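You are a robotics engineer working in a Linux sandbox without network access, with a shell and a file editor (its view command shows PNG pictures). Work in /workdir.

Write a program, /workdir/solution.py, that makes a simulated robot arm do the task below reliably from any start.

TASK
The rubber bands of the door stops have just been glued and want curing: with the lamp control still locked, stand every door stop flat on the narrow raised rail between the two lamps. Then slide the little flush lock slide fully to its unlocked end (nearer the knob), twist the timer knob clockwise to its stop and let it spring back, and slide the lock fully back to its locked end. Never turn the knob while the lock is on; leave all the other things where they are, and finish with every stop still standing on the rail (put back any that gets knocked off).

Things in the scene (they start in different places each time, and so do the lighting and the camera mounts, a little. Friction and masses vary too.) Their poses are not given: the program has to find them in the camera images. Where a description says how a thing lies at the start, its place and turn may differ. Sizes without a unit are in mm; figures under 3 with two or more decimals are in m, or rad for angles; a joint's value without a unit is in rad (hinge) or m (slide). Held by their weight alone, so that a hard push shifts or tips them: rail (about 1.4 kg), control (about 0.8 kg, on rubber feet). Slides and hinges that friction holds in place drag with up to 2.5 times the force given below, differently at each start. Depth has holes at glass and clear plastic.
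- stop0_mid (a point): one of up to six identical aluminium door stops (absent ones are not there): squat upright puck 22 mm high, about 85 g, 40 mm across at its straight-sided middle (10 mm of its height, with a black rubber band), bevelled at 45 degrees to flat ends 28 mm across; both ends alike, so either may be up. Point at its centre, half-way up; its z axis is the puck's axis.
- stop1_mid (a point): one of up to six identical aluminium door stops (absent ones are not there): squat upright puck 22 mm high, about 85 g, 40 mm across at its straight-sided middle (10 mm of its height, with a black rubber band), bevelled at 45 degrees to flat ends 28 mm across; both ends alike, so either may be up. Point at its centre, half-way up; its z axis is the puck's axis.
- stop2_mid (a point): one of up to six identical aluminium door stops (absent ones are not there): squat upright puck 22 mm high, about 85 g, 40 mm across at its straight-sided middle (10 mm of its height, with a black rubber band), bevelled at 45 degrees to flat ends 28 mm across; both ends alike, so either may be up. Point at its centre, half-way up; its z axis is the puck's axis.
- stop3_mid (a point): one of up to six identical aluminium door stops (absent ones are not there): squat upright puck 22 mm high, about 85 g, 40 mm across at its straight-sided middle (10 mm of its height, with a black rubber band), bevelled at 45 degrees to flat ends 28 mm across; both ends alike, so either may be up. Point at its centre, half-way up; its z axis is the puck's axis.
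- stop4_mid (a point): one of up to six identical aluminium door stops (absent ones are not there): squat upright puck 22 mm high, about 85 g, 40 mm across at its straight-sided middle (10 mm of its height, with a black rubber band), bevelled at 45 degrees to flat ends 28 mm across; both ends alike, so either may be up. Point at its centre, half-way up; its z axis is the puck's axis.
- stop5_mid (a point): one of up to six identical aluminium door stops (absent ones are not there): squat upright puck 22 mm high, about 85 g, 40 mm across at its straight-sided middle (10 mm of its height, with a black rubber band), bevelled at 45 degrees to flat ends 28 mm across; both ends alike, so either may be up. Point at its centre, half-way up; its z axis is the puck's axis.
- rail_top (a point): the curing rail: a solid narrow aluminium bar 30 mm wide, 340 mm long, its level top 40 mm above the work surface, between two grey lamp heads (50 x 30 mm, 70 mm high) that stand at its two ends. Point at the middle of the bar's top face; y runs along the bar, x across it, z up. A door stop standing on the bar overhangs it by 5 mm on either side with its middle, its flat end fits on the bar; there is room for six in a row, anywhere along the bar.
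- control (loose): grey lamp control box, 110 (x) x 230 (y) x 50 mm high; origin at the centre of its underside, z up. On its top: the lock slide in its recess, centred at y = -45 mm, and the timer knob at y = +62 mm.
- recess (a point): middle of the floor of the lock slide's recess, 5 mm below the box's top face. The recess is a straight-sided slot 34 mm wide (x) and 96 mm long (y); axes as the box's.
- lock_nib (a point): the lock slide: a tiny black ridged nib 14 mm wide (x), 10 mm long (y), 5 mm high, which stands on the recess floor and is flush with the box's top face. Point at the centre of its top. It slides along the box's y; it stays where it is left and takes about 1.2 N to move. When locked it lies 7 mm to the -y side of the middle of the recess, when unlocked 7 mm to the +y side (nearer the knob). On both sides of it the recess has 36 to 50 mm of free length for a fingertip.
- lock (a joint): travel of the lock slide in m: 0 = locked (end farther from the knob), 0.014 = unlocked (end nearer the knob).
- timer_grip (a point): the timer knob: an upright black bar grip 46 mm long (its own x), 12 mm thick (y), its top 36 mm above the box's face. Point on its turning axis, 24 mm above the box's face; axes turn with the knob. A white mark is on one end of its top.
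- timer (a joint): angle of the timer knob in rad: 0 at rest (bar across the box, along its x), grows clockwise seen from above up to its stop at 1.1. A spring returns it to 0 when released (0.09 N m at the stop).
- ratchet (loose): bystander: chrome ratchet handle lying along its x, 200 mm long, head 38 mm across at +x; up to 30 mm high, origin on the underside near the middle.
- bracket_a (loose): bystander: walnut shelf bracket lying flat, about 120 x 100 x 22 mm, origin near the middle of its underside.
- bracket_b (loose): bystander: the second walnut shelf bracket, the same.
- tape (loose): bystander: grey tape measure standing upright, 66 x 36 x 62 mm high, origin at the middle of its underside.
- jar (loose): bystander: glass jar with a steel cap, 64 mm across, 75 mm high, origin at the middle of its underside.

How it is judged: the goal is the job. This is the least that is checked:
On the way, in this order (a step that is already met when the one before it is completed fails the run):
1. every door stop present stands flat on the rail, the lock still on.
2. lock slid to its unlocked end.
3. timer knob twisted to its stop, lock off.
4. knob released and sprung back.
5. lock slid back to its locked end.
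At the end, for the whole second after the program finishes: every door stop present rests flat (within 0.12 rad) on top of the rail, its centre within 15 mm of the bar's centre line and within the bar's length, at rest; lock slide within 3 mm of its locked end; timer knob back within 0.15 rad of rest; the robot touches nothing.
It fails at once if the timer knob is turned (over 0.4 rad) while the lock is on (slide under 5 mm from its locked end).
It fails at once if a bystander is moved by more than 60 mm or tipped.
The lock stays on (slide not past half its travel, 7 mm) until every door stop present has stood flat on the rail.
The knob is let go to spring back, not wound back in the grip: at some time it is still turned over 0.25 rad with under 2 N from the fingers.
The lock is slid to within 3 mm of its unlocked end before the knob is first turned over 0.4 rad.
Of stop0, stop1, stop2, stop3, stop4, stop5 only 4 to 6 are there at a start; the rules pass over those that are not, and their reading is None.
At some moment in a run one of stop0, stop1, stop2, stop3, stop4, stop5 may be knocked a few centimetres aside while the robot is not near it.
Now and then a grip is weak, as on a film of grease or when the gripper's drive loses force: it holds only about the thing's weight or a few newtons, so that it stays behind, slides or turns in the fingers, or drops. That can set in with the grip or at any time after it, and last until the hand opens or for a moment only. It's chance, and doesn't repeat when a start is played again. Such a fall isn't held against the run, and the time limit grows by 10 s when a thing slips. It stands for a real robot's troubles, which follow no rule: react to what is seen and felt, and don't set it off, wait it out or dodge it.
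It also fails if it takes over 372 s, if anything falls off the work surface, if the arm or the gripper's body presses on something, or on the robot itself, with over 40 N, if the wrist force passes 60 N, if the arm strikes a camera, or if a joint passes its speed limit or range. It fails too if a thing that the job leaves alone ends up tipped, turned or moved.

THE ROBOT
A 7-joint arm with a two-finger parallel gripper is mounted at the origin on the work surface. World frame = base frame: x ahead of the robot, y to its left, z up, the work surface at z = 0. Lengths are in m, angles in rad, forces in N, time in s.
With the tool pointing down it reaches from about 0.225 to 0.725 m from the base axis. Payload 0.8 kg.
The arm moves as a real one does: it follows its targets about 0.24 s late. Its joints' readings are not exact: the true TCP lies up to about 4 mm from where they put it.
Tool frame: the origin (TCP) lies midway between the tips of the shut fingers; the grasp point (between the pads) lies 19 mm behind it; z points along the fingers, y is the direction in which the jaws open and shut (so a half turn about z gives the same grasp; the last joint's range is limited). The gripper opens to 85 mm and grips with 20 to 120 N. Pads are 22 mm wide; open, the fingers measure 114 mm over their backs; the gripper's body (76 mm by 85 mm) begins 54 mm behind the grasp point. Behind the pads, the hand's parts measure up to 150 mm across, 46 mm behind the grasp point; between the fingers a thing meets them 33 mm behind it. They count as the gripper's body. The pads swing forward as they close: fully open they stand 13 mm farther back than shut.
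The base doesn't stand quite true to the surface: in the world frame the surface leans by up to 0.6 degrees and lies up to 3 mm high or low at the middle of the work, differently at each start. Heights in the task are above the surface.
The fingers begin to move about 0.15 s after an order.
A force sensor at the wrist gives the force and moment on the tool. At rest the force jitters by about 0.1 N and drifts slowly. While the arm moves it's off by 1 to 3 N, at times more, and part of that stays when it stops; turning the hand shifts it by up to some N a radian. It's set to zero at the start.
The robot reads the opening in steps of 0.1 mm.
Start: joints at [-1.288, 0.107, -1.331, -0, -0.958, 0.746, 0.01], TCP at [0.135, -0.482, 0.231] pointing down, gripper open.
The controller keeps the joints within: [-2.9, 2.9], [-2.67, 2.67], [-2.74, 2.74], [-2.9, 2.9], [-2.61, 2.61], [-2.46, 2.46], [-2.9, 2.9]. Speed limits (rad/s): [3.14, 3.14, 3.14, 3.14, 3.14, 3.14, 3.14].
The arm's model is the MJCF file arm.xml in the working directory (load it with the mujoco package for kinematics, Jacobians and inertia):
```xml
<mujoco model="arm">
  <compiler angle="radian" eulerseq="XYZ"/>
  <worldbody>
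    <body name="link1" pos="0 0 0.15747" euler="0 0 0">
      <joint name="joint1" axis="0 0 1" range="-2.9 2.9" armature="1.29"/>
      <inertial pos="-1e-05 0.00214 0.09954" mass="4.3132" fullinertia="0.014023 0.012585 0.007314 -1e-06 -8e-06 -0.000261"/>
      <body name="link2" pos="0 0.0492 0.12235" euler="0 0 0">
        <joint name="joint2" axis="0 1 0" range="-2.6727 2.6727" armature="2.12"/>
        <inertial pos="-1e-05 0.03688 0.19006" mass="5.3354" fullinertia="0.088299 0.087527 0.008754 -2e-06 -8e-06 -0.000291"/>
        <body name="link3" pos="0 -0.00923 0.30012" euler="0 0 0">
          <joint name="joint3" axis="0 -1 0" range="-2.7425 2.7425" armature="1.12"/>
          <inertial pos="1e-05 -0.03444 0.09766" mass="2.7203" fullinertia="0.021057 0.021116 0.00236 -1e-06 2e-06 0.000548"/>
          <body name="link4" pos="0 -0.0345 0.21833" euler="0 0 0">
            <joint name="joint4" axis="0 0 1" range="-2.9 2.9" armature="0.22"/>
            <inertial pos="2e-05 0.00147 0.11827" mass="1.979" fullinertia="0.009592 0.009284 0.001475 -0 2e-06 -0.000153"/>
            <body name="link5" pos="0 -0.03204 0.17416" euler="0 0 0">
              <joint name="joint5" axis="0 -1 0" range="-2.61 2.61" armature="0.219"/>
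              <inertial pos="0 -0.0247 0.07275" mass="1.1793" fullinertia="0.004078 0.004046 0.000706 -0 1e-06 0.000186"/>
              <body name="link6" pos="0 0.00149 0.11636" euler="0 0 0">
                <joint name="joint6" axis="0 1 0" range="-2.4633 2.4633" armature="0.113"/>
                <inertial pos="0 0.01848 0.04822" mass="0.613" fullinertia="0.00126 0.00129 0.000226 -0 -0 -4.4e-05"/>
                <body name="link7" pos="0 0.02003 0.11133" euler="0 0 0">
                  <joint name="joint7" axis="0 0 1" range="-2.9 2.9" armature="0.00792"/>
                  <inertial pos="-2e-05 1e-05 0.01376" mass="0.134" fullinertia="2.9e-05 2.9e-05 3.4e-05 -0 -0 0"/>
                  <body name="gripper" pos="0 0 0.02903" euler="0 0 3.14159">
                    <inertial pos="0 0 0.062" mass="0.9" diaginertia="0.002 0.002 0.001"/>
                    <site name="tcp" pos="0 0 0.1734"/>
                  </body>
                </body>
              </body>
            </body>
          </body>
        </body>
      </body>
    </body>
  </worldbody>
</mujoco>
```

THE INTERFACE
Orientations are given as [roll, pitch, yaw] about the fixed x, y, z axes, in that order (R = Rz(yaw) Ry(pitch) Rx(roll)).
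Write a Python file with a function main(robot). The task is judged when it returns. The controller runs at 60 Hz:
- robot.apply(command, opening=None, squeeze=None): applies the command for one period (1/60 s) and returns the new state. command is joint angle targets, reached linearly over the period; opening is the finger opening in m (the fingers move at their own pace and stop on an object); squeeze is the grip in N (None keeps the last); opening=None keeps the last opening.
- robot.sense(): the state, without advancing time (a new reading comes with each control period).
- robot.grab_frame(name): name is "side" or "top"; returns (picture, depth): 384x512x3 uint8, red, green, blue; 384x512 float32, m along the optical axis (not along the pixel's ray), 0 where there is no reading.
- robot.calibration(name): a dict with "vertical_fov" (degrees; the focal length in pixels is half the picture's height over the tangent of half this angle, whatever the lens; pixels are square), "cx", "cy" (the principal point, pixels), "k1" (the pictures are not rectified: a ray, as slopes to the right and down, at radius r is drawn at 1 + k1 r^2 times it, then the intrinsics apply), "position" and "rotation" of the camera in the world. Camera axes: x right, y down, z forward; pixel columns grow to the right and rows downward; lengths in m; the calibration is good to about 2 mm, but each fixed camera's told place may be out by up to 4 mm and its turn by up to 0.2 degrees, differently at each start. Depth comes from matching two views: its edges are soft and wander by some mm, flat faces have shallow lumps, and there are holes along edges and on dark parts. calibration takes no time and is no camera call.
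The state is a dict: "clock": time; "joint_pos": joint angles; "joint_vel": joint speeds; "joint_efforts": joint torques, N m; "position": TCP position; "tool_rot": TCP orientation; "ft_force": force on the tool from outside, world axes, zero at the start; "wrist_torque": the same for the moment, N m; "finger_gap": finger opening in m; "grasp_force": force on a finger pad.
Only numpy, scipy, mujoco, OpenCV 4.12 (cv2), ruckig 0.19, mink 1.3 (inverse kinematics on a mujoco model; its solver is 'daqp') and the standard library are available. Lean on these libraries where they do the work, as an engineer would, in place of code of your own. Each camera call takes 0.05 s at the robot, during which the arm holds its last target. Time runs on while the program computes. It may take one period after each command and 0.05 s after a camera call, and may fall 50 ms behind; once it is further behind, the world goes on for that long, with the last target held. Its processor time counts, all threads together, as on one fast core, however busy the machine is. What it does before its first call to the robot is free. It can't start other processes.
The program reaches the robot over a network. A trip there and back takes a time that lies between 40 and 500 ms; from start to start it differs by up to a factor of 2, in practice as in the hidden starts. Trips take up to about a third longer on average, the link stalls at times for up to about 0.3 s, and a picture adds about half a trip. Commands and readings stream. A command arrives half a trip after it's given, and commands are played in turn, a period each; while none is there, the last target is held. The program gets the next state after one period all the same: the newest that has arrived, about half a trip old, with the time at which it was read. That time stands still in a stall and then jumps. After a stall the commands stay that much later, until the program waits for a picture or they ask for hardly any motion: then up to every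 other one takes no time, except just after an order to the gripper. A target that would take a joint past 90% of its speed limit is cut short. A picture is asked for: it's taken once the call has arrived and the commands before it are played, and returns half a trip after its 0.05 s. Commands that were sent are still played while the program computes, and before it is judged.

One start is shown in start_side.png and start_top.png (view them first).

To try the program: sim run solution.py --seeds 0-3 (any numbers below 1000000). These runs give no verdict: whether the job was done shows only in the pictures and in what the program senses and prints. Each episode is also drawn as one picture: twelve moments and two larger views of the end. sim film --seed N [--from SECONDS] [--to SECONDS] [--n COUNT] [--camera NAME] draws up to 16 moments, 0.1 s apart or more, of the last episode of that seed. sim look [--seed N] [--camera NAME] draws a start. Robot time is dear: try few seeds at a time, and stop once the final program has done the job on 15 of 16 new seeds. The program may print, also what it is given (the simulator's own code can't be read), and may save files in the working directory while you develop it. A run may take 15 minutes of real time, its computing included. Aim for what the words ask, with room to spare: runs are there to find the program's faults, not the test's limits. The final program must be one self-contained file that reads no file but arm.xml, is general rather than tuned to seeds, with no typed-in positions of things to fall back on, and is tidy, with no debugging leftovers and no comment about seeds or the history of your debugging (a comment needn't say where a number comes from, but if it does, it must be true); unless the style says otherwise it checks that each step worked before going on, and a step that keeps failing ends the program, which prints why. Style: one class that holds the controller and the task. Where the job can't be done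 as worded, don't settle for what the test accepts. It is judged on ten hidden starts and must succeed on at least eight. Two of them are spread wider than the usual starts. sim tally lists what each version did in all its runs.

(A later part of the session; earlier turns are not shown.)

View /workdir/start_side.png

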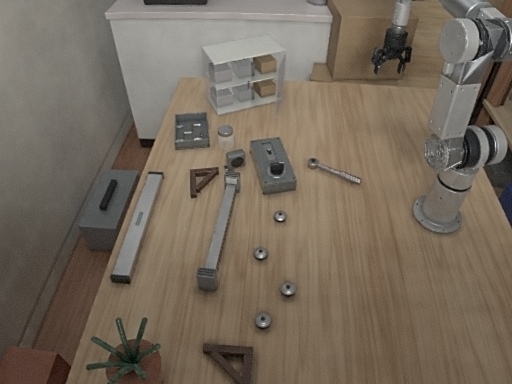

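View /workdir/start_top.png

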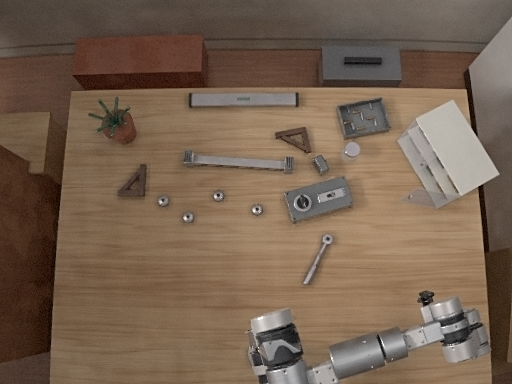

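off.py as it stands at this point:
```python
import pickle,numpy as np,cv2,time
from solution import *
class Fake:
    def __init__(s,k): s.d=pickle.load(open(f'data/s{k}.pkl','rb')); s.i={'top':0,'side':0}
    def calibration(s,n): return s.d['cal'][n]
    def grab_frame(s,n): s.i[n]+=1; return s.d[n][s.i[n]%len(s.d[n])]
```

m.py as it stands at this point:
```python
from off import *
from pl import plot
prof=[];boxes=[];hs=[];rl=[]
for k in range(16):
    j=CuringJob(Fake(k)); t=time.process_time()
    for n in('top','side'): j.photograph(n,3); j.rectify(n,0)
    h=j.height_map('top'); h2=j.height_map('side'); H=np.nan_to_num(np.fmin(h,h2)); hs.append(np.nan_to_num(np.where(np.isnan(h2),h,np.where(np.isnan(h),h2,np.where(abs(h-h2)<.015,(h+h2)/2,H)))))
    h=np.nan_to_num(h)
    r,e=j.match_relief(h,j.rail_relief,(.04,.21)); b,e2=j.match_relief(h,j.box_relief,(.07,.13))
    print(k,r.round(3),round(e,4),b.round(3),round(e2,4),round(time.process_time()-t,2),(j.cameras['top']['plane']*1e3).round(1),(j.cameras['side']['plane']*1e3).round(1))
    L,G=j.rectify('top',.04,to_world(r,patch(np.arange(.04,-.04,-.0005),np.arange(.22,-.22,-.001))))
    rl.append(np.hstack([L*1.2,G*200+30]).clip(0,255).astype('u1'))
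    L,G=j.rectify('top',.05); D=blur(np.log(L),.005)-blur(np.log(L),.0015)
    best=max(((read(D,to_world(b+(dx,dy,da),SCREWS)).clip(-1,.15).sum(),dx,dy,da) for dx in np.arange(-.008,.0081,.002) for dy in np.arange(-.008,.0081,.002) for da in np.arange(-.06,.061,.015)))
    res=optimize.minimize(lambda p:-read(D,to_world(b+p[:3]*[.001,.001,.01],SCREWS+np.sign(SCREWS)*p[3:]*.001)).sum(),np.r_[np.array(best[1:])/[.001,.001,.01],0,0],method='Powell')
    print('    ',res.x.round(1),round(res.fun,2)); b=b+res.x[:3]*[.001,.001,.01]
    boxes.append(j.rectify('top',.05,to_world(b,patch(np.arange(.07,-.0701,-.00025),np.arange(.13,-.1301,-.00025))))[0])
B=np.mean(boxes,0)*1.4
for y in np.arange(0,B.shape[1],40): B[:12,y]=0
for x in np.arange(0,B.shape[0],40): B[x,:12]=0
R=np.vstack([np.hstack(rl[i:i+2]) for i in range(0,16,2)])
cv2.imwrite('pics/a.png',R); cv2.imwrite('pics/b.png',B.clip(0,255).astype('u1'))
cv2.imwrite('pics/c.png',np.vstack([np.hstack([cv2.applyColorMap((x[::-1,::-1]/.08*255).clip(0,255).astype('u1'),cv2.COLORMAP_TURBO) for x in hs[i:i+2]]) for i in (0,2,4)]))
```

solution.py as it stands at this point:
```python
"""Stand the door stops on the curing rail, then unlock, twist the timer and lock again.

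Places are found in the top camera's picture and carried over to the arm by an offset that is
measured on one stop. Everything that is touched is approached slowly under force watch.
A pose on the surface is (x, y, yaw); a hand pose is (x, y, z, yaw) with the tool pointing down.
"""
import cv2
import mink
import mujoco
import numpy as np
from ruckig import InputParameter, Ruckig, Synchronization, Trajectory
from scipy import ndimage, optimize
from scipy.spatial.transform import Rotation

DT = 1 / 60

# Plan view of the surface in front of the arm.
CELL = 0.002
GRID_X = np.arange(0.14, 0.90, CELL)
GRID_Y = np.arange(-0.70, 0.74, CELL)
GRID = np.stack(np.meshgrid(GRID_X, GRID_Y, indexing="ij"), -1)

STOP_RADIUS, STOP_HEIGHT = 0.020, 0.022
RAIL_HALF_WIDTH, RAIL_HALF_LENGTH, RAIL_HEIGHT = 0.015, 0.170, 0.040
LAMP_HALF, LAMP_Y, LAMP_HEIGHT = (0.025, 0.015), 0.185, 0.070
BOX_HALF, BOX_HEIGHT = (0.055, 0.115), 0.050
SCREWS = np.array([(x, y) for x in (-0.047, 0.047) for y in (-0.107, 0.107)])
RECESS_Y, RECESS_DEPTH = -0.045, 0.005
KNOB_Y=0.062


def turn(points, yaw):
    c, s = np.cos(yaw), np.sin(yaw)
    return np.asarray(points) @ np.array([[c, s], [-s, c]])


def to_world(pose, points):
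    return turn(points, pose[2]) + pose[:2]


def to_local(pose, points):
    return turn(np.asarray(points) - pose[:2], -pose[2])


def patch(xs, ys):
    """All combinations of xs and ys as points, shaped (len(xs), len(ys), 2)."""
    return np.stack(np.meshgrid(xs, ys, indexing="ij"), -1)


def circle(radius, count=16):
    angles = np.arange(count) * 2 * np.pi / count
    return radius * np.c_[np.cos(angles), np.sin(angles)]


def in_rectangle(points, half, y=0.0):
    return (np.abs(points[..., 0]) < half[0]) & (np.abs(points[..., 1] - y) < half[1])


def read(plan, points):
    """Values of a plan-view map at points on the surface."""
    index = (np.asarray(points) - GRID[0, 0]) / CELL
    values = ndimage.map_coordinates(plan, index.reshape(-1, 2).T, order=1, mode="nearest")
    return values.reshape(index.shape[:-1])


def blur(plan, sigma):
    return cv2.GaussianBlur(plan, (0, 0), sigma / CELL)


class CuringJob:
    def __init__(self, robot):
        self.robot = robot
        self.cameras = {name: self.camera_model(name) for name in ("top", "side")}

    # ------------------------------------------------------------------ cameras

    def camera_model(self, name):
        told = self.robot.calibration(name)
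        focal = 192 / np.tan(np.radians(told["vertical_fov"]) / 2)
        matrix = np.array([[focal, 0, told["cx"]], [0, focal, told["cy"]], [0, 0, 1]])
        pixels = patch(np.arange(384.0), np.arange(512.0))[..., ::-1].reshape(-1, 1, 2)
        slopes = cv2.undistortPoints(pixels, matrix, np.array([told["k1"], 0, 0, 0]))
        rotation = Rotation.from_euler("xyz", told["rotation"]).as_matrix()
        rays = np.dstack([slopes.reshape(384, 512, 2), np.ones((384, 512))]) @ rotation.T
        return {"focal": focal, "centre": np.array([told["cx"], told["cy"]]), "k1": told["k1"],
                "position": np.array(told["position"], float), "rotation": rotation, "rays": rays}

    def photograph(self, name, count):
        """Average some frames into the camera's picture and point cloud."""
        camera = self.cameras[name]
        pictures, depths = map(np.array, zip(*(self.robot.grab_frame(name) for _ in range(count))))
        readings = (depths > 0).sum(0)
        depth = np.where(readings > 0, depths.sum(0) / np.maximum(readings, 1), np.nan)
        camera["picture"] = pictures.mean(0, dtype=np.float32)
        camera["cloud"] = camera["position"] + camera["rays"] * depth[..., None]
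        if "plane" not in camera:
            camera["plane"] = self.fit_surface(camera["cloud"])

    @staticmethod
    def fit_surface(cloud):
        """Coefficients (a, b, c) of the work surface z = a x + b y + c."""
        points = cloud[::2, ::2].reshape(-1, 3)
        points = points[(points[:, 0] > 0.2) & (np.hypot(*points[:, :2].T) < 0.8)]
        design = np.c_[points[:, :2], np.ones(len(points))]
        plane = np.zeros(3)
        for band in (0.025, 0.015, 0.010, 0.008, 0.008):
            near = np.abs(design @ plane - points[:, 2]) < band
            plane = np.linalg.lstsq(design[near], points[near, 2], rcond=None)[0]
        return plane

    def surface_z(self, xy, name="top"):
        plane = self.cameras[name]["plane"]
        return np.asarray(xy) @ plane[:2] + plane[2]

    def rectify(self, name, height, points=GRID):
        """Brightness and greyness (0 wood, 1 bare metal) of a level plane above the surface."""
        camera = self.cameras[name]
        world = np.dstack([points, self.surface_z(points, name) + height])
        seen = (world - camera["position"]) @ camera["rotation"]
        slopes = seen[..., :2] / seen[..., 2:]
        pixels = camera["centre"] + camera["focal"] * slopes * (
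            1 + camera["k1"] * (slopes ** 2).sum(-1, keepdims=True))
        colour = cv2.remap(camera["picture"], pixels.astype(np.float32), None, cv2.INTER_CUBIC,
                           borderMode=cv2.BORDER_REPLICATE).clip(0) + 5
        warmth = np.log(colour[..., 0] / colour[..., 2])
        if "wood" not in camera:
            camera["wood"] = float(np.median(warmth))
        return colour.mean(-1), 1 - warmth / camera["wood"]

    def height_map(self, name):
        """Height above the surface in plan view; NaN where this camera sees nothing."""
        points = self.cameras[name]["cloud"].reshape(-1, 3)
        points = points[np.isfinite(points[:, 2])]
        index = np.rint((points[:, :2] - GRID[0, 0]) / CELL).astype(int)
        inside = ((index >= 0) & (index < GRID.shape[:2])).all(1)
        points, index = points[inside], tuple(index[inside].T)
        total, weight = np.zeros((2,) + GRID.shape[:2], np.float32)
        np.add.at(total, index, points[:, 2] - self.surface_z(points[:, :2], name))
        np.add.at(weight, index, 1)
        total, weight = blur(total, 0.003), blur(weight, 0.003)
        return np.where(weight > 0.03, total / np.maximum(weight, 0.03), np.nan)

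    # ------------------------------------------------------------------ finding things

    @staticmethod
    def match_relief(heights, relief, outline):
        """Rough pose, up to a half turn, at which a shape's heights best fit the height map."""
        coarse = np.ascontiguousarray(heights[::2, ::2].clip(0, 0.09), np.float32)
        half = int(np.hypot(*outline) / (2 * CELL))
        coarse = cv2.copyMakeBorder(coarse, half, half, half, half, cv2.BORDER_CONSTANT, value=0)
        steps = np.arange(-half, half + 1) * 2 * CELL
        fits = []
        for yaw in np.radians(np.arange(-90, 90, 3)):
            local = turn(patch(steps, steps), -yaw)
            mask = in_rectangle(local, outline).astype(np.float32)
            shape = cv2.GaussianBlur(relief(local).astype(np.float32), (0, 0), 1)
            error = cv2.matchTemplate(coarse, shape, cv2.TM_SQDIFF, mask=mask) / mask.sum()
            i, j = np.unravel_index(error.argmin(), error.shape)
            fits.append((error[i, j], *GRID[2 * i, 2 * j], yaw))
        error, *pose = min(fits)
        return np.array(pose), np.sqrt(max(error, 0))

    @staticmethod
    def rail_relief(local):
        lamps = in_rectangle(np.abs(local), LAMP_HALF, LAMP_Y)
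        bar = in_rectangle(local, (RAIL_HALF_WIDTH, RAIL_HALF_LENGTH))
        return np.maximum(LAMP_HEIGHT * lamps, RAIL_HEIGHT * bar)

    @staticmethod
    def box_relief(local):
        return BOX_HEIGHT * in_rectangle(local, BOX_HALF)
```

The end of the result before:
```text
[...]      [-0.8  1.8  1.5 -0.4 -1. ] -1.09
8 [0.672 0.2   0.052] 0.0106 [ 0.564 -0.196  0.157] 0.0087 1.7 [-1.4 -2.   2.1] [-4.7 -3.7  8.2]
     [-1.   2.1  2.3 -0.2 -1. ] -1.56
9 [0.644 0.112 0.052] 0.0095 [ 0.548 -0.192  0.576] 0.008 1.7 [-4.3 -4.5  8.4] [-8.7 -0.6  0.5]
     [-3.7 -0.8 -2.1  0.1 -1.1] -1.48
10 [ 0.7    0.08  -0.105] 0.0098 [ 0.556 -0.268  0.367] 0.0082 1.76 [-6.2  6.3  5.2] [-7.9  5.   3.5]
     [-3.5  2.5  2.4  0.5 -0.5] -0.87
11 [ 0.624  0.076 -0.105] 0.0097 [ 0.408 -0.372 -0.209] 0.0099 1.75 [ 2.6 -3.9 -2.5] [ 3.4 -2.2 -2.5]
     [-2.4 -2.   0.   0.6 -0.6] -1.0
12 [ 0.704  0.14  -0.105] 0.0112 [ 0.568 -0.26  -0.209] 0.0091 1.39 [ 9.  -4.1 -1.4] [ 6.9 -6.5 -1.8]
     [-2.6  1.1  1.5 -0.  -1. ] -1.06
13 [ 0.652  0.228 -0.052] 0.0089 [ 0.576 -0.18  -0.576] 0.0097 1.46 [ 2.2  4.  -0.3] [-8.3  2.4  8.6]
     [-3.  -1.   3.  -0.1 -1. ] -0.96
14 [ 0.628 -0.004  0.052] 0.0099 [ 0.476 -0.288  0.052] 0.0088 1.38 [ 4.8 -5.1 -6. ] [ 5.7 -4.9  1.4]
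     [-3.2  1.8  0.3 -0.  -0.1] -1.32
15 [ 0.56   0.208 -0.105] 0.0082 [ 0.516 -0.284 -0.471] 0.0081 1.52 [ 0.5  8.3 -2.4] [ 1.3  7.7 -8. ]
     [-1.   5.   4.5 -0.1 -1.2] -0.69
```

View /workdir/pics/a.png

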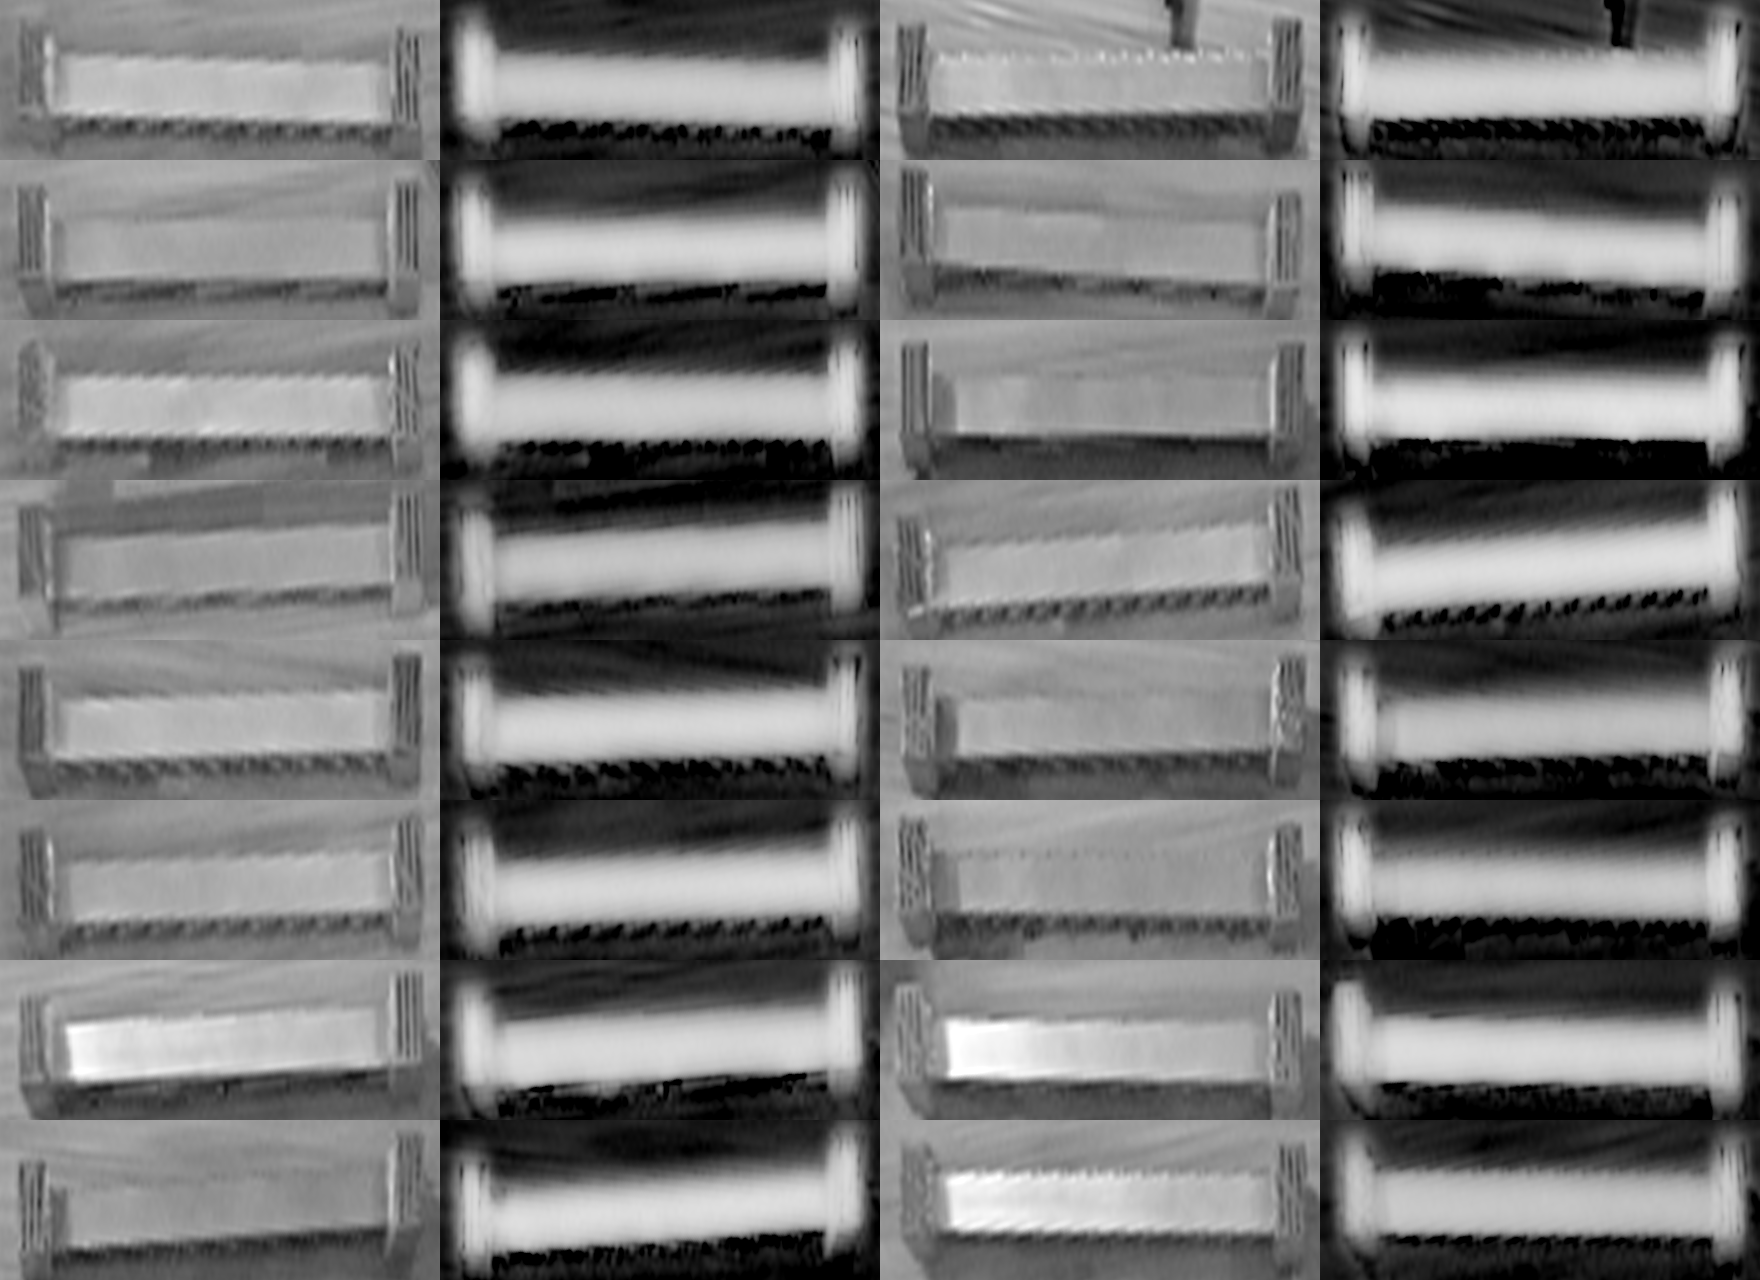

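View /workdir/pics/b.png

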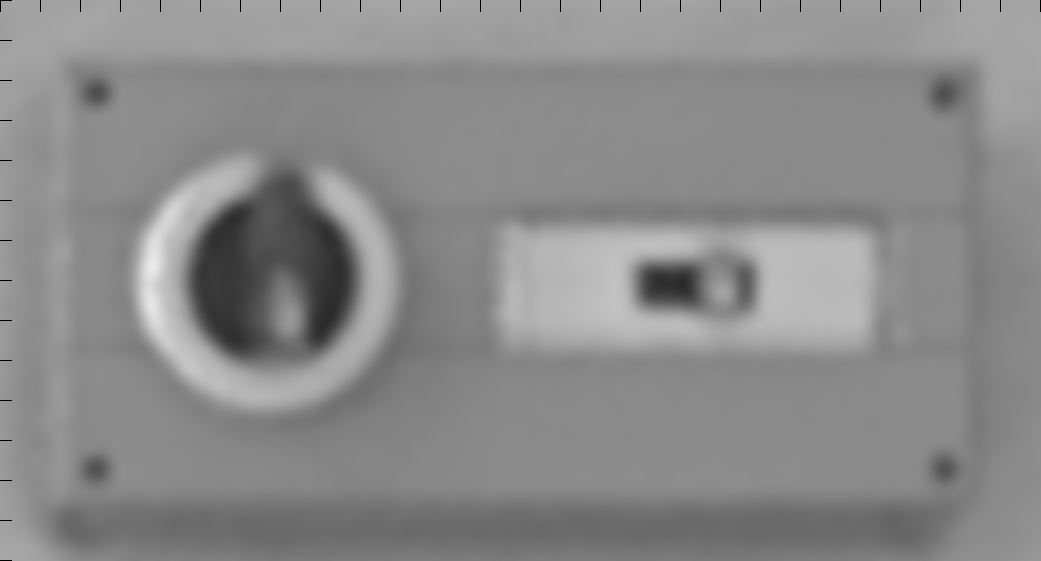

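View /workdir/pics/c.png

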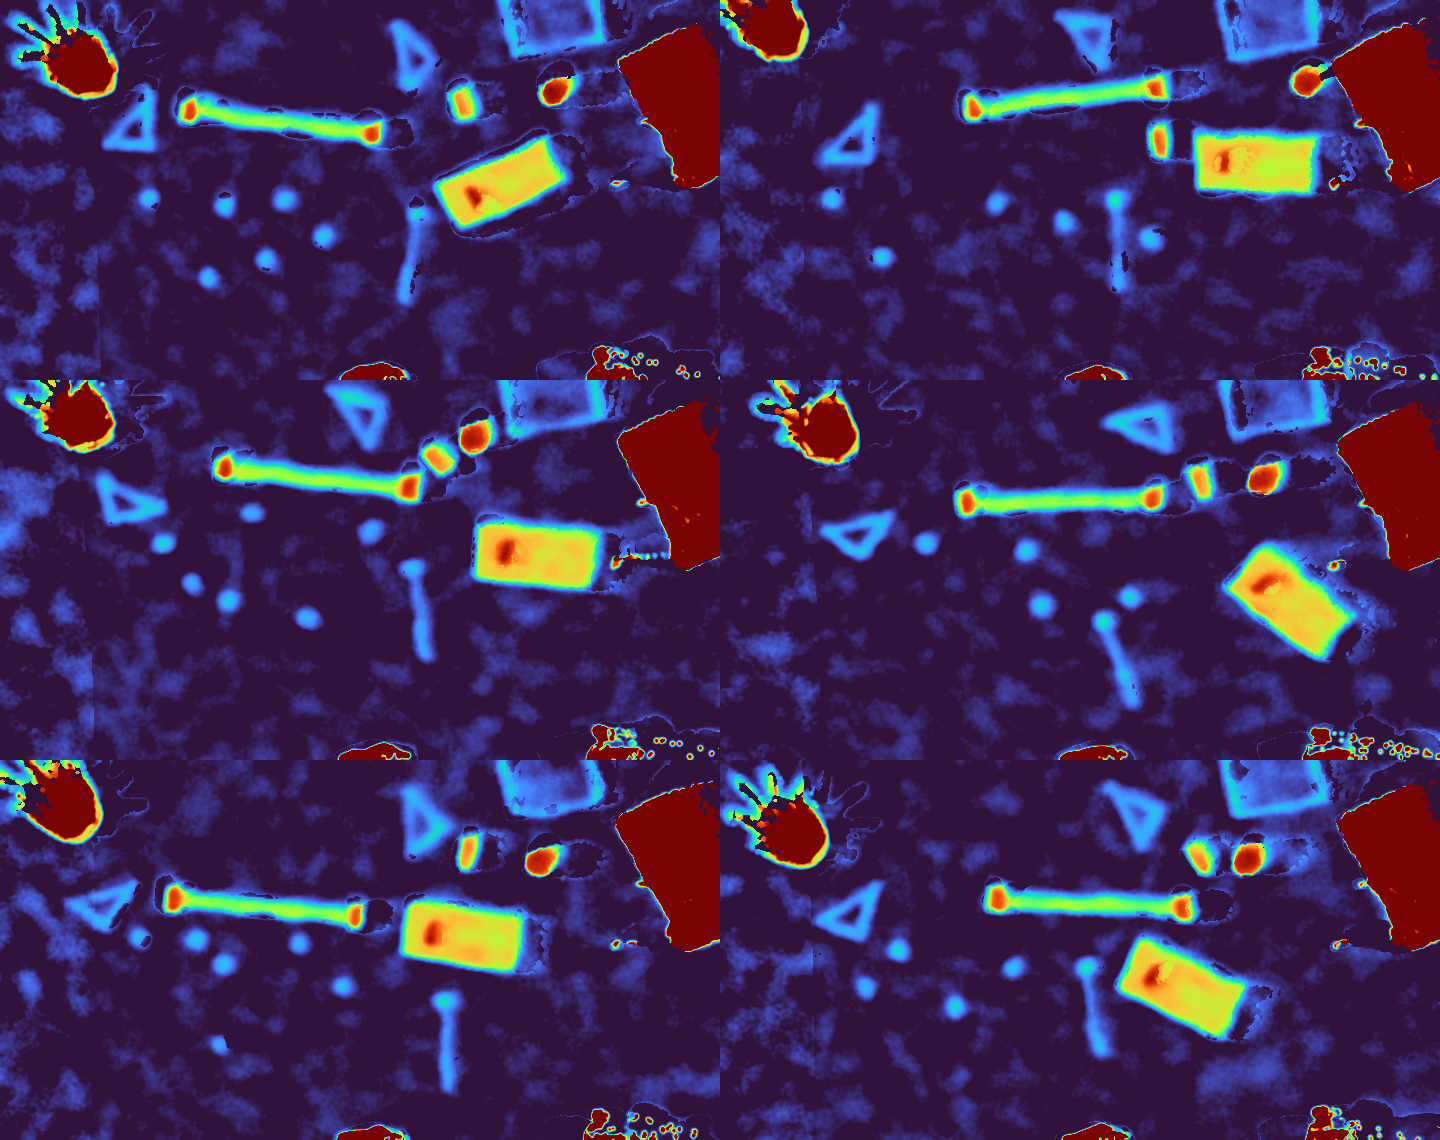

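```bash
cd /workdir; python - <<'E'
s=open('solution.py').read()
a=s.index('STOP_RADIUS, STOP_HEIGHT'); b=s.index('def turn(')
s=s[:a]+'''STOP_RADIUS, STOP_HEIGHT = 0.020, 0.022
RAIL_HALF, RAIL_HEIGHT = (0.015, 0.170), 0.040
LAMP_HALF, LAMP_Y, LAMP_HEIGHT = (0.025, 0.015), 0.185, 0.070
BOX_HALF, BOX_HEIGHT = (0.055, 0.115), 0.050
BOX_SCREWS = np.array([(x, y) for x in (-0.047, 0.047) for y in (-0.106, 0.106)])
RECESS_Y, RECESS_DEPTH = -0.045, 0.005
NIB_HALF_LENGTH, NIB_HALF_TRAVEL = 0.005, 0.007
KNOB_Y, KNOB_HEIGHT, KNOB_THICKNESS = 0.062, 0.036, 0.012
KNOB_STOP, KNOB_SPRING_TORQUE = 1.1, 0.09
LOCKED, UNLOCKED = -1, 1  # the ends of the slide, as directions along the box's y

HOME = np.array([-1.288, 0.107, -1.331, 0.0, -0.958, 0.746, 0.01])
PARK = np.array([0.14, -0.30, 0.17])  # out of both cameras' way
TRAVEL_HEIGHT = 0.115
FULL_OPENING = 0.085
FINGER_THICKNESS = 0.015
STOP_SQUEEZE, KNOB_SQUEEZE = 50, 30
COLLISION_FORCE = 25
TRIES = 4


'''+s[b:]
s=s.replace("in_rectangle(local, (RAIL_HALF_WIDTH, RAIL_HALF_LENGTH))","in_rectangle(local, RAIL_HALF)")
s=s.replace('''        self.cameras = {name: self.camera_model(name) for name in ("top", "side")}
''','''        model = mujoco.MjModel.from_xml_path("arm.xml")
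        self.arm = mink.Configuration(model, HOME)
        self.tool_task = mink.FrameTask("tcp", "site", 1.0, 0.3, lm_damping=1e-3)
        self.posture_task = mink.PostureTask(model, np.array([0, 2, 2, 50, 4, 2, 0]) * 1e-3)
        self.posture_task.set_target(HOME)
        tool = self.arm.get_transform_frame_to_world("tcp", "site")
        self.target = np.r_[tool.translation(), tool.rotation().compute_yaw_radians()]
        self.state = robot.sense()
        self.recent = deque(maxlen=12)  # the latest wrist readings: force, and moment about z
        self.cameras = {name: self.camera_model(name) for name in ("top", "side")}

        self.offset = np.zeros(3)  # from where the cameras put a thing to where the arm meets it
        self.rail_trim = 0.0  # further correction across the rail, learnt from the stops set down
        self.rail = self.box = self.ratchet = None
        self.heights = self.greyness = self.bare_table = None
        self.stop_count = 0
        self.loose, self.on_rail = [], []
''')
s=s.replace("import cv2\n","from collections import deque\n\nimport cv2\n",1)
s+='''
    def find_rail(self):
        pose, misfit = self.match_relief(self.heights, self.rail_relief, (0.04, 0.21))
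        if misfit > 0.018:
            raise RuntimeError("the rail is not to be seen")
        self.rail = pose
        self.refine_rail()

    def refine_rail(self):
        """Fit the bar's grey top; its edge that faces the camera also turns dark sharply."""
        brightness, greyness = self.rectify("top", RAIL_HEIGHT)
        brightness, greyness = np.log(brightness), greyness.clip(0, 1)
        facing = np.sign(to_local(self.rail, self.cameras["top"]["position"][:2])[0])
        along = np.arange(-0.15, 0.151, 0.004)
        for stop in self.on_rail:
            along = along[np.abs(along - to_local(self.rail, stop)[1]) > STOP_RADIUS + 0.004]
        if len(along) < 20 or np.ptp(along) < 0.2:
            return
        inside = patch(facing * np.array([0.013, -0.013]), along)
        outside = patch(facing * np.array([0.017, -0.017]), along)

        def moved(change):
            return np.r_[to_world(self.rail, (change[0], 0)), self.rail[2] + change[1]]

        def cost(change):
            inner, outer = to_world(moved(change), inside), to_world(moved(change), outside)
            return ((read(greyness, outer) - read(greyness, inner)).sum()
                    + (read(brightness, outer[0]) - read(brightness, inner[0])).sum())

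        ranges = (slice(-0.009, 0.0091, 0.0015), slice(-0.05, 0.051, 0.01))
        self.rail = moved(optimize.brute(cost, ranges))

    def find_box(self):
        pose, misfit = self.match_relief(self.heights, self.box_relief, (0.07, 0.13))
        if misfit > 0.018:
            raise RuntimeError("the control box is not to be seen")
        brightness, _ = self.rectify("top", BOX_HEIGHT)
        ends = [read(brightness, to_world(pose, circle(0.015) + (0, y))).mean()
                for y in (KNOB_Y, -KNOB_Y)]
        if ends[0] > ends[1]:  # the knob is the dark end
            pose[2] += np.pi
        self.box = pose
        self.refine_box()

    def refine_box(self):
        """Fit the four dark screws at the corners of the box's top."""
        brightness = np.log(self.rectify("top", BOX_HEIGHT)[0])
        spots = blur(brightness, 0.005) - blur(brightness, 0.0015)
        shifts = patch(*[np.arange(-0.012, 0.0121, 0.001)] * 2).reshape(-1, 1, 2)
        fits = []
        for yaw in self.box[2] + np.arange(-0.08, 0.081, 0.008):
            screws = to_world(np.r_[self.box[:2], yaw], BOX_SCREWS)
            scores = read(spots, screws + shifts).clip(None, 0.15).sum(1)
            fits.append((scores.max(), *(self.box[:2] + shifts[scores.argmax(), 0]), yaw))
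        rough, unit = np.array(max(fits)[1:]), np.array([0.001, 0.001, 0.01])
        fit = optimize.minimize(
            lambda change: -read(spots, to_world(rough + change * unit, BOX_SCREWS)).sum(),
            np.zeros(3), method="Nelder-Mead",
            options={"initial_simplex": np.r_[np.zeros((1, 3)), np.eye(3)], "xatol": 0.05})
        self.box = rough + fit.x * unit

    def find_bores(self, name, height):
        """Dark spots ringed by bright metal on a level plane: the middles of the stops' ends."""
        brightness, greyness = self.rectify(name, height)
        smooth = blur(brightness, 0.0015)
        ring = np.sort([np.roll(smooth, shift, (0, 1))
                        for shift in np.rint(circle(0.010, 12) / CELL).astype(int)], 0)
        dim_side = ring[:4].mean(0)
        contrast = 1 - smooth / dim_side
        peaks = (contrast > 0.2) & (contrast == ndimage.maximum_filter(contrast, 11))
        bores = []
        for xy, level in zip(GRID[peaks], dim_side[peaks]):
            if read(greyness, xy + circle(0.010)).mean() > 0.45:
                spot = patch(*[np.linspace(-0.007, 0.007, 15)] * 2)
                spot = xy + spot[np.linalg.norm(spot, axis=-1) <= 0.007]
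                darkness = (0.9 * level - read(brightness, spot)).clip(1e-6)
                bores.append(np.average(spot, 0, darkness))
        return bores

    def is_on_fixture(self, xy):
        return (in_rectangle(to_local(self.box, xy), BOX_HALF)
                | (self.rail_relief(to_local(self.rail, xy)) > 0))

    def looks_like_loose_stop(self, xy):
        if self.ratchet is not None and np.linalg.norm(xy - self.ratchet) < STOP_RADIUS:
            return False
        wood_around = (read(self.greyness, xy + circle(0.031)) < 0.4).mean()
        return (not self.is_on_fixture(xy) and wood_around > 0.3
                and 0.005 < read(self.heights, xy + circle(0.006)).mean() < 0.04)

    def handle_strength(self, xy):
        """How clearly a narrow metal handle runs away from this point."""
        reach = np.arange(0.024, 0.14, 0.004)
        best = 0.0
        for yaw in np.radians(np.arange(0, 360, 3)):
            strips = to_world(np.r_[xy, yaw], patch(reach, [-0.022, 0, 0.022]))
            left, middle, right = read(self.greyness, strips).T
            ridge = (middle - np.minimum(left, right)) * ~self.is_on_fixture(strips[:, 1])
            best = max(best, np.percentile(ridge, 10))
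        return best

    def find_stops(self):
        self.on_rail = [xy for xy in self.find_bores("top", RAIL_HEIGHT + STOP_HEIGHT)
                        if in_rectangle(to_local(self.rail, xy), (0.016, RAIL_HALF[1] - 0.012))]
        self.loose = [xy for xy in self.find_bores("top", STOP_HEIGHT)
                      if self.looks_like_loose_stop(xy)]

    def find_fallen_stop(self):
        """Metal on wood that was bare before: a stop lying so that its bore does not show."""
        fresh = (self.greyness - self.bare_table).clip(0, 1) * ~self.is_on_fixture(GRID)
        for xy in self.loose + self.on_rail:
            fresh[np.linalg.norm(GRID - xy, axis=-1) < STOP_RADIUS + 0.008] = 0
        fresh = blur(fresh.astype(np.float32), 0.008) * (self.heights > 0.005) * (self.heights < 0.06)
        return GRID[np.unravel_index(fresh.argmax(), fresh.shape)] if fresh.max() > 0.2 else None

    def look(self, frames=2):
        """Photograph the surface, with the arm out of the way, and map it."""
        for name in self.cameras:
            self.photograph(name, frames)
        top, side = self.height_map("top"), self.height_map("side")
        agree = np.abs(top - side) < 0.015
        self.heights = np.nan_to_num(np.where(agree, (top + side) / 2, np.fmin(top, side)))
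        self.greyness = self.rectify("top", STOP_HEIGHT - 0.006)[1]
        grey = blur(self.greyness, 0.002)
        self.bare_table = grey if self.bare_table is None else np.minimum(self.bare_table, grey)

    def first_survey(self):
        self.look(frames=4)
        self.find_rail()
        self.find_box()
        self.find_stops()
        handles = [self.handle_strength(xy) for xy in self.loose]
        if handles and max(handles) > 0.15:  # the ratchet's head looks much like a stop
            self.ratchet = self.loose.pop(int(np.argmax(handles)))
        self.stop_count = len(self.loose) + len(self.on_rail)
        if not self.loose:
            raise RuntimeError("no door stop is to be seen")
        # Until the offset has been measured, take the mean of the two cameras.
        shifts = [other - xy for other in self.find_bores("side", STOP_HEIGHT) for xy in self.loose
                  if np.linalg.norm(other - xy) < 0.02]
        if shifts:
            self.offset[:2] = np.median(shifts, 0) / 2

    def survey(self):
        self.park()
        self.look()
        self.find_stops()
        self.refine_rail()
        self.stop_count = max(self.stop_count, len(self.loose) + len(self.on_rail))

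    def lock_contrast(self):
        """Positive when the dark track shows at the locked end, that is, when unlocked."""
        spot = patch(*[np.linspace(-0.003, 0.003, 5)] * 2)
        brightness = self.rectify("top", BOX_HEIGHT - 0.003)[0]
        locked_end, unlocked_end = (
            read(brightness, to_world(self.box, spot + (0, RECESS_Y + end * NIB_HALF_TRAVEL))).mean()
            for end in (LOCKED, UNLOCKED))
        return np.log(unlocked_end / locked_end)
'''
open('solution.py','w').write(s)
E
cat >> off.py <<'E'
    def sense(s): return {}
E
cat > m.py <<'E'
from off import *
ims=[]
for k in range(16):
    j=CuringJob(Fake(k)); t=time.process_time(); j.first_survey(); t1=time.process_time()
    j.look(); j.find_stops(); j.refine_rail(); t2=time.process_time()
    print(k,j.stop_count,len(j.loose),len(j.on_rail),'off',(j.offset*1e3).round(1),'hand',np.round([j.handle_strength(x) for x in j.loose+[j.ratchet]*(j.ratchet is not None)],2),'lock %.2f'%j.lock_contrast(),'t %.1f %.1f'%(t1-t,t2-t1),j.find_fallen_stop())
    L,G=j.rectify('top',.022); im=cv2.cvtColor(L.clip(0,255).astype('u1'),cv2.COLOR_GRAY2BGR)
    px=lambda p:tuple(np.rint((p-GRID[0,0])/CELL)[::-1].astype(int))
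    for p in j.find_bores('top',.022): cv2.circle(im,px(p),15,(0,0,255))
    for p in j.loose: cv2.circle(im,px(p),12,(0,255,0))
    cv2.polylines(im,[np.array([px(p) for p in to_world(j.box,[(0,0),(0,.062)])])],0,(255,0,0))
    ims.append(cv2.resize(im[::-1,::-1],None,fx=.66,fy=.66,interpolation=cv2.INTER_AREA))
    L,G=j.rectify('top',.04,to_world(j.rail,patch(np.arange(.025,-.0251,-.0025),np.arange(.14,-.14,-.001))))
    print('    ',(G.mean(1)*10).round().astype(int),(L.mean(1)).round().astype(int)[[2,3,4,5,6,14,15,16,17,18]])
    L,G=j.rectify('top',.022);sm=blur(L,.0015)
    print('    contrast',[round(float(1-read(sm,p[None])[0]/np.sort(read(sm,p+circle(.01,12)))[:4].mean()),2) for p in j.loose],'grey',[round(float(read(G,p+circle(.01)).mean()),2) for p in j.loose],'h',[int(1e3*read(j.heights,p+circle(.006)).mean()) for p in j.loose])
cv2.imwrite('pics/a.png',np.vstack([np.hstack(ims[i:i+4]) for i in range(0,16,4)]))
E
python m.py
```

View /workdir/pics/a.png

```text
0 8 8 0 off [-3.2 -1.5  0. ] hand [0.02 0.03 0.07 0.04 0.07 0.03 0.12 0.58 0.66] lock -1.06 t 2.2 0.4 None
     [ 1  2  2  4  6  7  8  8  8  9  9  9  8  8  8  7  5  1 -1 -1  0] [111 118 143 160 159 164 150 104  72  68]
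    contrast [0.7, 0.67, 0.71, 0.73, 0.8, 0.74, 0.22, 0.22] grey [0.78, 0.78, 0.79, 0.78, 0.82, 0.73, 0.56, 0.62] h [18, 19, 20, 21, 18, 19, 8, 19]
1 10 10 0 off [ 2.8 -3.7  0. ] hand [0.09 0.05 0.07 0.4  0.05 0.04 0.11 0.03 0.22 0.41 0.61] lock -1.03 t 2.4 0.4 None
     [ 1  2  3  4  6  7  8  8  9  9  9  9  9  9  8  8  5 -1 -3 -3 -2] [127 134 150 152 146 152 126  71  40  41]
    contrast [0.52, 0.56, 0.49, 0.2, 0.5, 0.48, 0.22, 0.25, 0.26, 0.26] grey [0.75, 0.79, 0.8, 0.47, 0.82, 0.69, 0.5, 0.64, 0.52, 0.58] h [19, 19, 18, 8, 18, 18, 34, 24, 18, 14]
2 8 9 0 off [-0.3  1.8  0. ] hand [0.86 0.06 0.15 0.12 0.02 0.06 0.05 0.38 0.33 0.7 ] lock -0.92 t 1.8 0.3 None
     [ 1  2  3  4  6  7  8  8  9  9  9  9  9  8  8  7  5  2  0 -1 -1] [120 121 130 137 138 141 129  95  75  72]
    contrast [0.63, 0.75, 0.68, 0.74, 0.68, 0.78, 0.77, 0.23, 0.2] grey [0.61, 0.81, 0.83, 0.81, 0.8, 0.8, 0.82, 0.63, 0.56] h [33, 17, 20, 14, 22, 16, 16, 37, 10]
3 9 9 0 off [-0.   1.8  0. ] hand [0.59 0.59 0.05 0.03 0.08 0.07 0.13 0.7  0.62 0.76] lock -0.70 t 1.9 0.3 None
     [ 1  1  2  4  6  7  8  8  9  9  9  9  9  8  8  7  5  1 -1 -1 -1] [109 111 124 133 133 137 123  87  65  62]
    contrast [0.55, 0.48, 0.75, 0.72, 0.79, 0.68, 0.21, 0.1, 0.08] grey [0.46, 0.78, 0.82, 0.81, 0.81, 0.78, 0.62, 0.79, 0.76] h [28, 25, 21, 22, 20, 19, 20, 12, 20]
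4 7 9 0 off [-1.4 -1.5  0. ] hand [0.09 0.72 0.04 0.07 0.04 0.05 0.02 0.74 0.03 0.73] lock -0.37 t 2.3 0.4 None
     [ 0  1  2  3  6  7  8  8  8  9  9  9  8  8  8  7  5  0 -2 -2 -1] [103 109 137 159 160 163 152 106  64  59]
    contrast [0.66, 0.5, 0.69, 0.67, 0.72, 0.65, 0.71, 0.29, 0.19] grey [0.76, 0.82, 0.79, 0.79, 0.81, 0.74, 0.77, 0.44, 0.44] h [16, 22, 18, 19, 18, 20, 18, 25, 15]
5 10 13 0 off [0.1 0.1 0. ] hand [0.28 0.05 0.06 0.53 0.03 0.6  0.04 0.62 0.26 0.35 0.75 0.12 0.56 0.78] lock -0.86 t 2.3 0.4 None
     [ 0  1  2  4  5  7  8  9  9 10 10 10  9  9  9  8  5 -2 -2 -2 -3] [118 117 121 128 129 136 116  64  36  40]
    contrast [0.4, 0.73, 0.6, 0.19, 0.8, 0.67, 0.62, 0.19, 0.21, 0.18, 0.23, 0.28, 0.02] grey [0.43, 0.87, 0.78, 0.46, 0.85, 0.76, 0.85, 0.53, 0.61, 0.55, 0.8, 0.58, 0.81] h [9, 22, 17, 12, 19, 24, 22, 36, 39, 18, 22, 12, 9]
6 9 8 0 off [-0.3 -0.1  0. ] hand [0.09 0.01 0.03 0.6  0.05 0.04 0.06 0.71 0.77] lock -0.53 t 2.2 0.4 None
     [1 1 2 4 6 7 8 8 8 8 8 8 8 8 7 6 4 1 0 0 1] [ 85  92 118 137 137 136 135 111  88  85]
    contrast [0.58, 0.6, 0.5, 0.47, 0.59, 0.59, 0.62, 0.26] grey [0.73, 0.7, 0.68, 0.7, 0.69, 0.69, 0.73, 0.5] h [20, 18, 22, 25, 19, 18, 19, 28]
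7 7 8 0 off [-1.3  0.5  0. ] hand [0.7  0.09 0.08 0.07 0.06 0.07 0.05 0.28 0.71] lock -1.00 t 2.2 0.4 None
     [ 1  2  3  4  6  8  8  9  9 10 10  9  9  9  8  8  6  2  0 -1  0] [114 117 134 146 146 152 138  98  70  67]
    contrast [0.54, 0.7, 0.69, 0.58, 0.75, 0.76, 0.22, 0.27] grey [0.57, 0.85, 0.86, 0.82, 0.87, 0.84, 0.59, 0.52] h [15, 19, 20, 20, 18, 21, 33, 20]
8 7 6 0 off [-0.6  1.1  0. ] hand [0.08 0.05 0.09 0.04 0.12 0.62 0.75] lock -1.03 t 2.2 0.4 None
     [ 1  1  2  4  6  7  8  9  9  9  9  9  9  9  8  7  5  2 -1 -2 -1] [110 116 139 154 154 158 147 107  76  70]
    contrast [0.82, 0.8, 0.78, 0.8, 0.2, 0.26] grey [0.8, 0.82, 0.77, 0.83, 0.61, 0.61] h [21, 18, 19, 18, 10, 8]
9 9 10 0 off [-1.6  1.3  0. ] hand [0.06 0.62 0.05 0.02 0.02 0.18 0.26 0.1  0.43 0.46 0.64] lock -1.07 t 2.2 0.3 None
     [ 1  1  2  3  4  6  7  7  8  8  8  8  8  8  8  7  4  0 -2 -2 -1] [125 121 123 129 132 140 123  79  52  49]
    contrast [0.7, 0.63, 0.43, 0.64, 0.7, 0.19, 0.21, 0.26, 0.21, 0.07] grey [0.76, 0.74, 0.75, 0.76, 0.74, 0.57, 0.6, 0.63, 0.52, 0.7] h [20, 25, 19, 20, 18, 15, 8, 8, 17, 8]
10 6 6 0 off [-1.5  1.   0. ] hand [0.08 0.09 0.09 0.05 0.1  0.69 0.71] lock -0.80 t 1.9 0.3 None
     [ 1  2  3  4  6  7  8  9  9  9  9  9  9  9  8  7  5  2  0 -1  0] [110 115 134 146 146 150 138 103  79  74]
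    contrast [0.61, 0.62, 0.58, 0.64, 0.65, 0.1] grey [0.79, 0.81, 0.76, 0.8, 0.81, 0.78] h [20, 18, 19, 18, 18, 24]
11 9 8 0 off [4.6 0.3 0. ] hand [0.07 0.09 0.02 0.07 0.45 0.13 0.33 0.35 0.72] lock -1.03 t 2.1 0.3 None
     [ 1  1  2  3  4  6  7  8  8  8  8  8  8  8  7  6  4 -1 -3 -3 -2] [132 128 126 129 130 137 122  86  61  57]
    contrast [0.59, 0.63, 0.54, 0.65, 0.19, 0.22, 0.26, 0.11] grey [0.76, 0.71, 0.74, 0.75, 0.69, 0.55, 0.62, 0.73] h [19, 20, 18, 22, 32, 29, 10, 11]
12 12 12 0 off [ 1.2 -1.9  0. ] hand [0.28 0.08 0.74 0.7  0.15 0.04 0.06 0.13 0.7  0.51 0.82 0.55 0.84] lock -1.19 t 2.0 0.3 None
     [ 1  2  3  4  6  7  8  9  9  9  9  9  9  9  9  8  6  1  0 -1 -2] [124 130 157 174 173 180 152  87  52  54]
    contrast [0.19, 0.62, 0.2, 0.24, 0.74, 0.73, 0.6, 0.74, 0.34, 0.24, 0.12, 0.18] grey [0.54, 0.83, 0.46, 0.5, 0.88, 0.83, 0.84, 0.88, 0.64, 0.66, 0.82, 0.85] h [30, 16, 10, 6, 19, 20, 18, 18, 28, 12, 35, 16]
13 5 4 0 off [-5.  -2.1  0. ] hand [0.04 0.09 0.02 0.03 0.62] lock -0.71 t 1.9 0.3 None
     [ 1  1  2  4  6  7  8  9  9  9  9  9  9  9  9  8  5  1  0  0 -1] [120 120 144 171 175 180 156  95  59  60]
    contrast [0.62, 0.53, 0.59, 0.49] grey [0.81, 0.82, 0.79, 0.82] h [15, 18, 16, 16]
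14 7 8 0 off [ 2.6 -1.4  0. ] hand [0.03 0.03 0.08 0.75 0.1  0.37 0.53 0.55 0.9 ] lock -0.63 t 1.8 0.3 None
     [ 0  1  3  4  5  7  8  9  9  9 10 10  9  9  9  8  5 -1 -2 -1  0] [118 114 115 121 123 131 112  68  43  44]
    contrast [0.59, 0.5, 0.42, 0.25, 0.69, 0.25, 0.32, 0.12] grey [0.87, 0.82, 0.83, 0.45, 0.85, 0.5, 0.52, 0.8] h [19, 21, 12, 10, 16, 12, 18, 24]
15 4 4 0 off [-0.8 -2.   0. ] hand [0.07 0.04 0.08 0.02 0.65] lock -0.73 t 1.9 0.3 None
     [ 0  1  2  3  5  7  7  8  8  8  8  8  8  8  8  7  5 -1 -1  0  0] [117 122 150 176 177 181 159  95  55  59]
    contrast [0.5, 0.58, 0.62, 0.39] grey [0.7, 0.73, 0.75, 0.75] h [21, 19, 20, 21]
```

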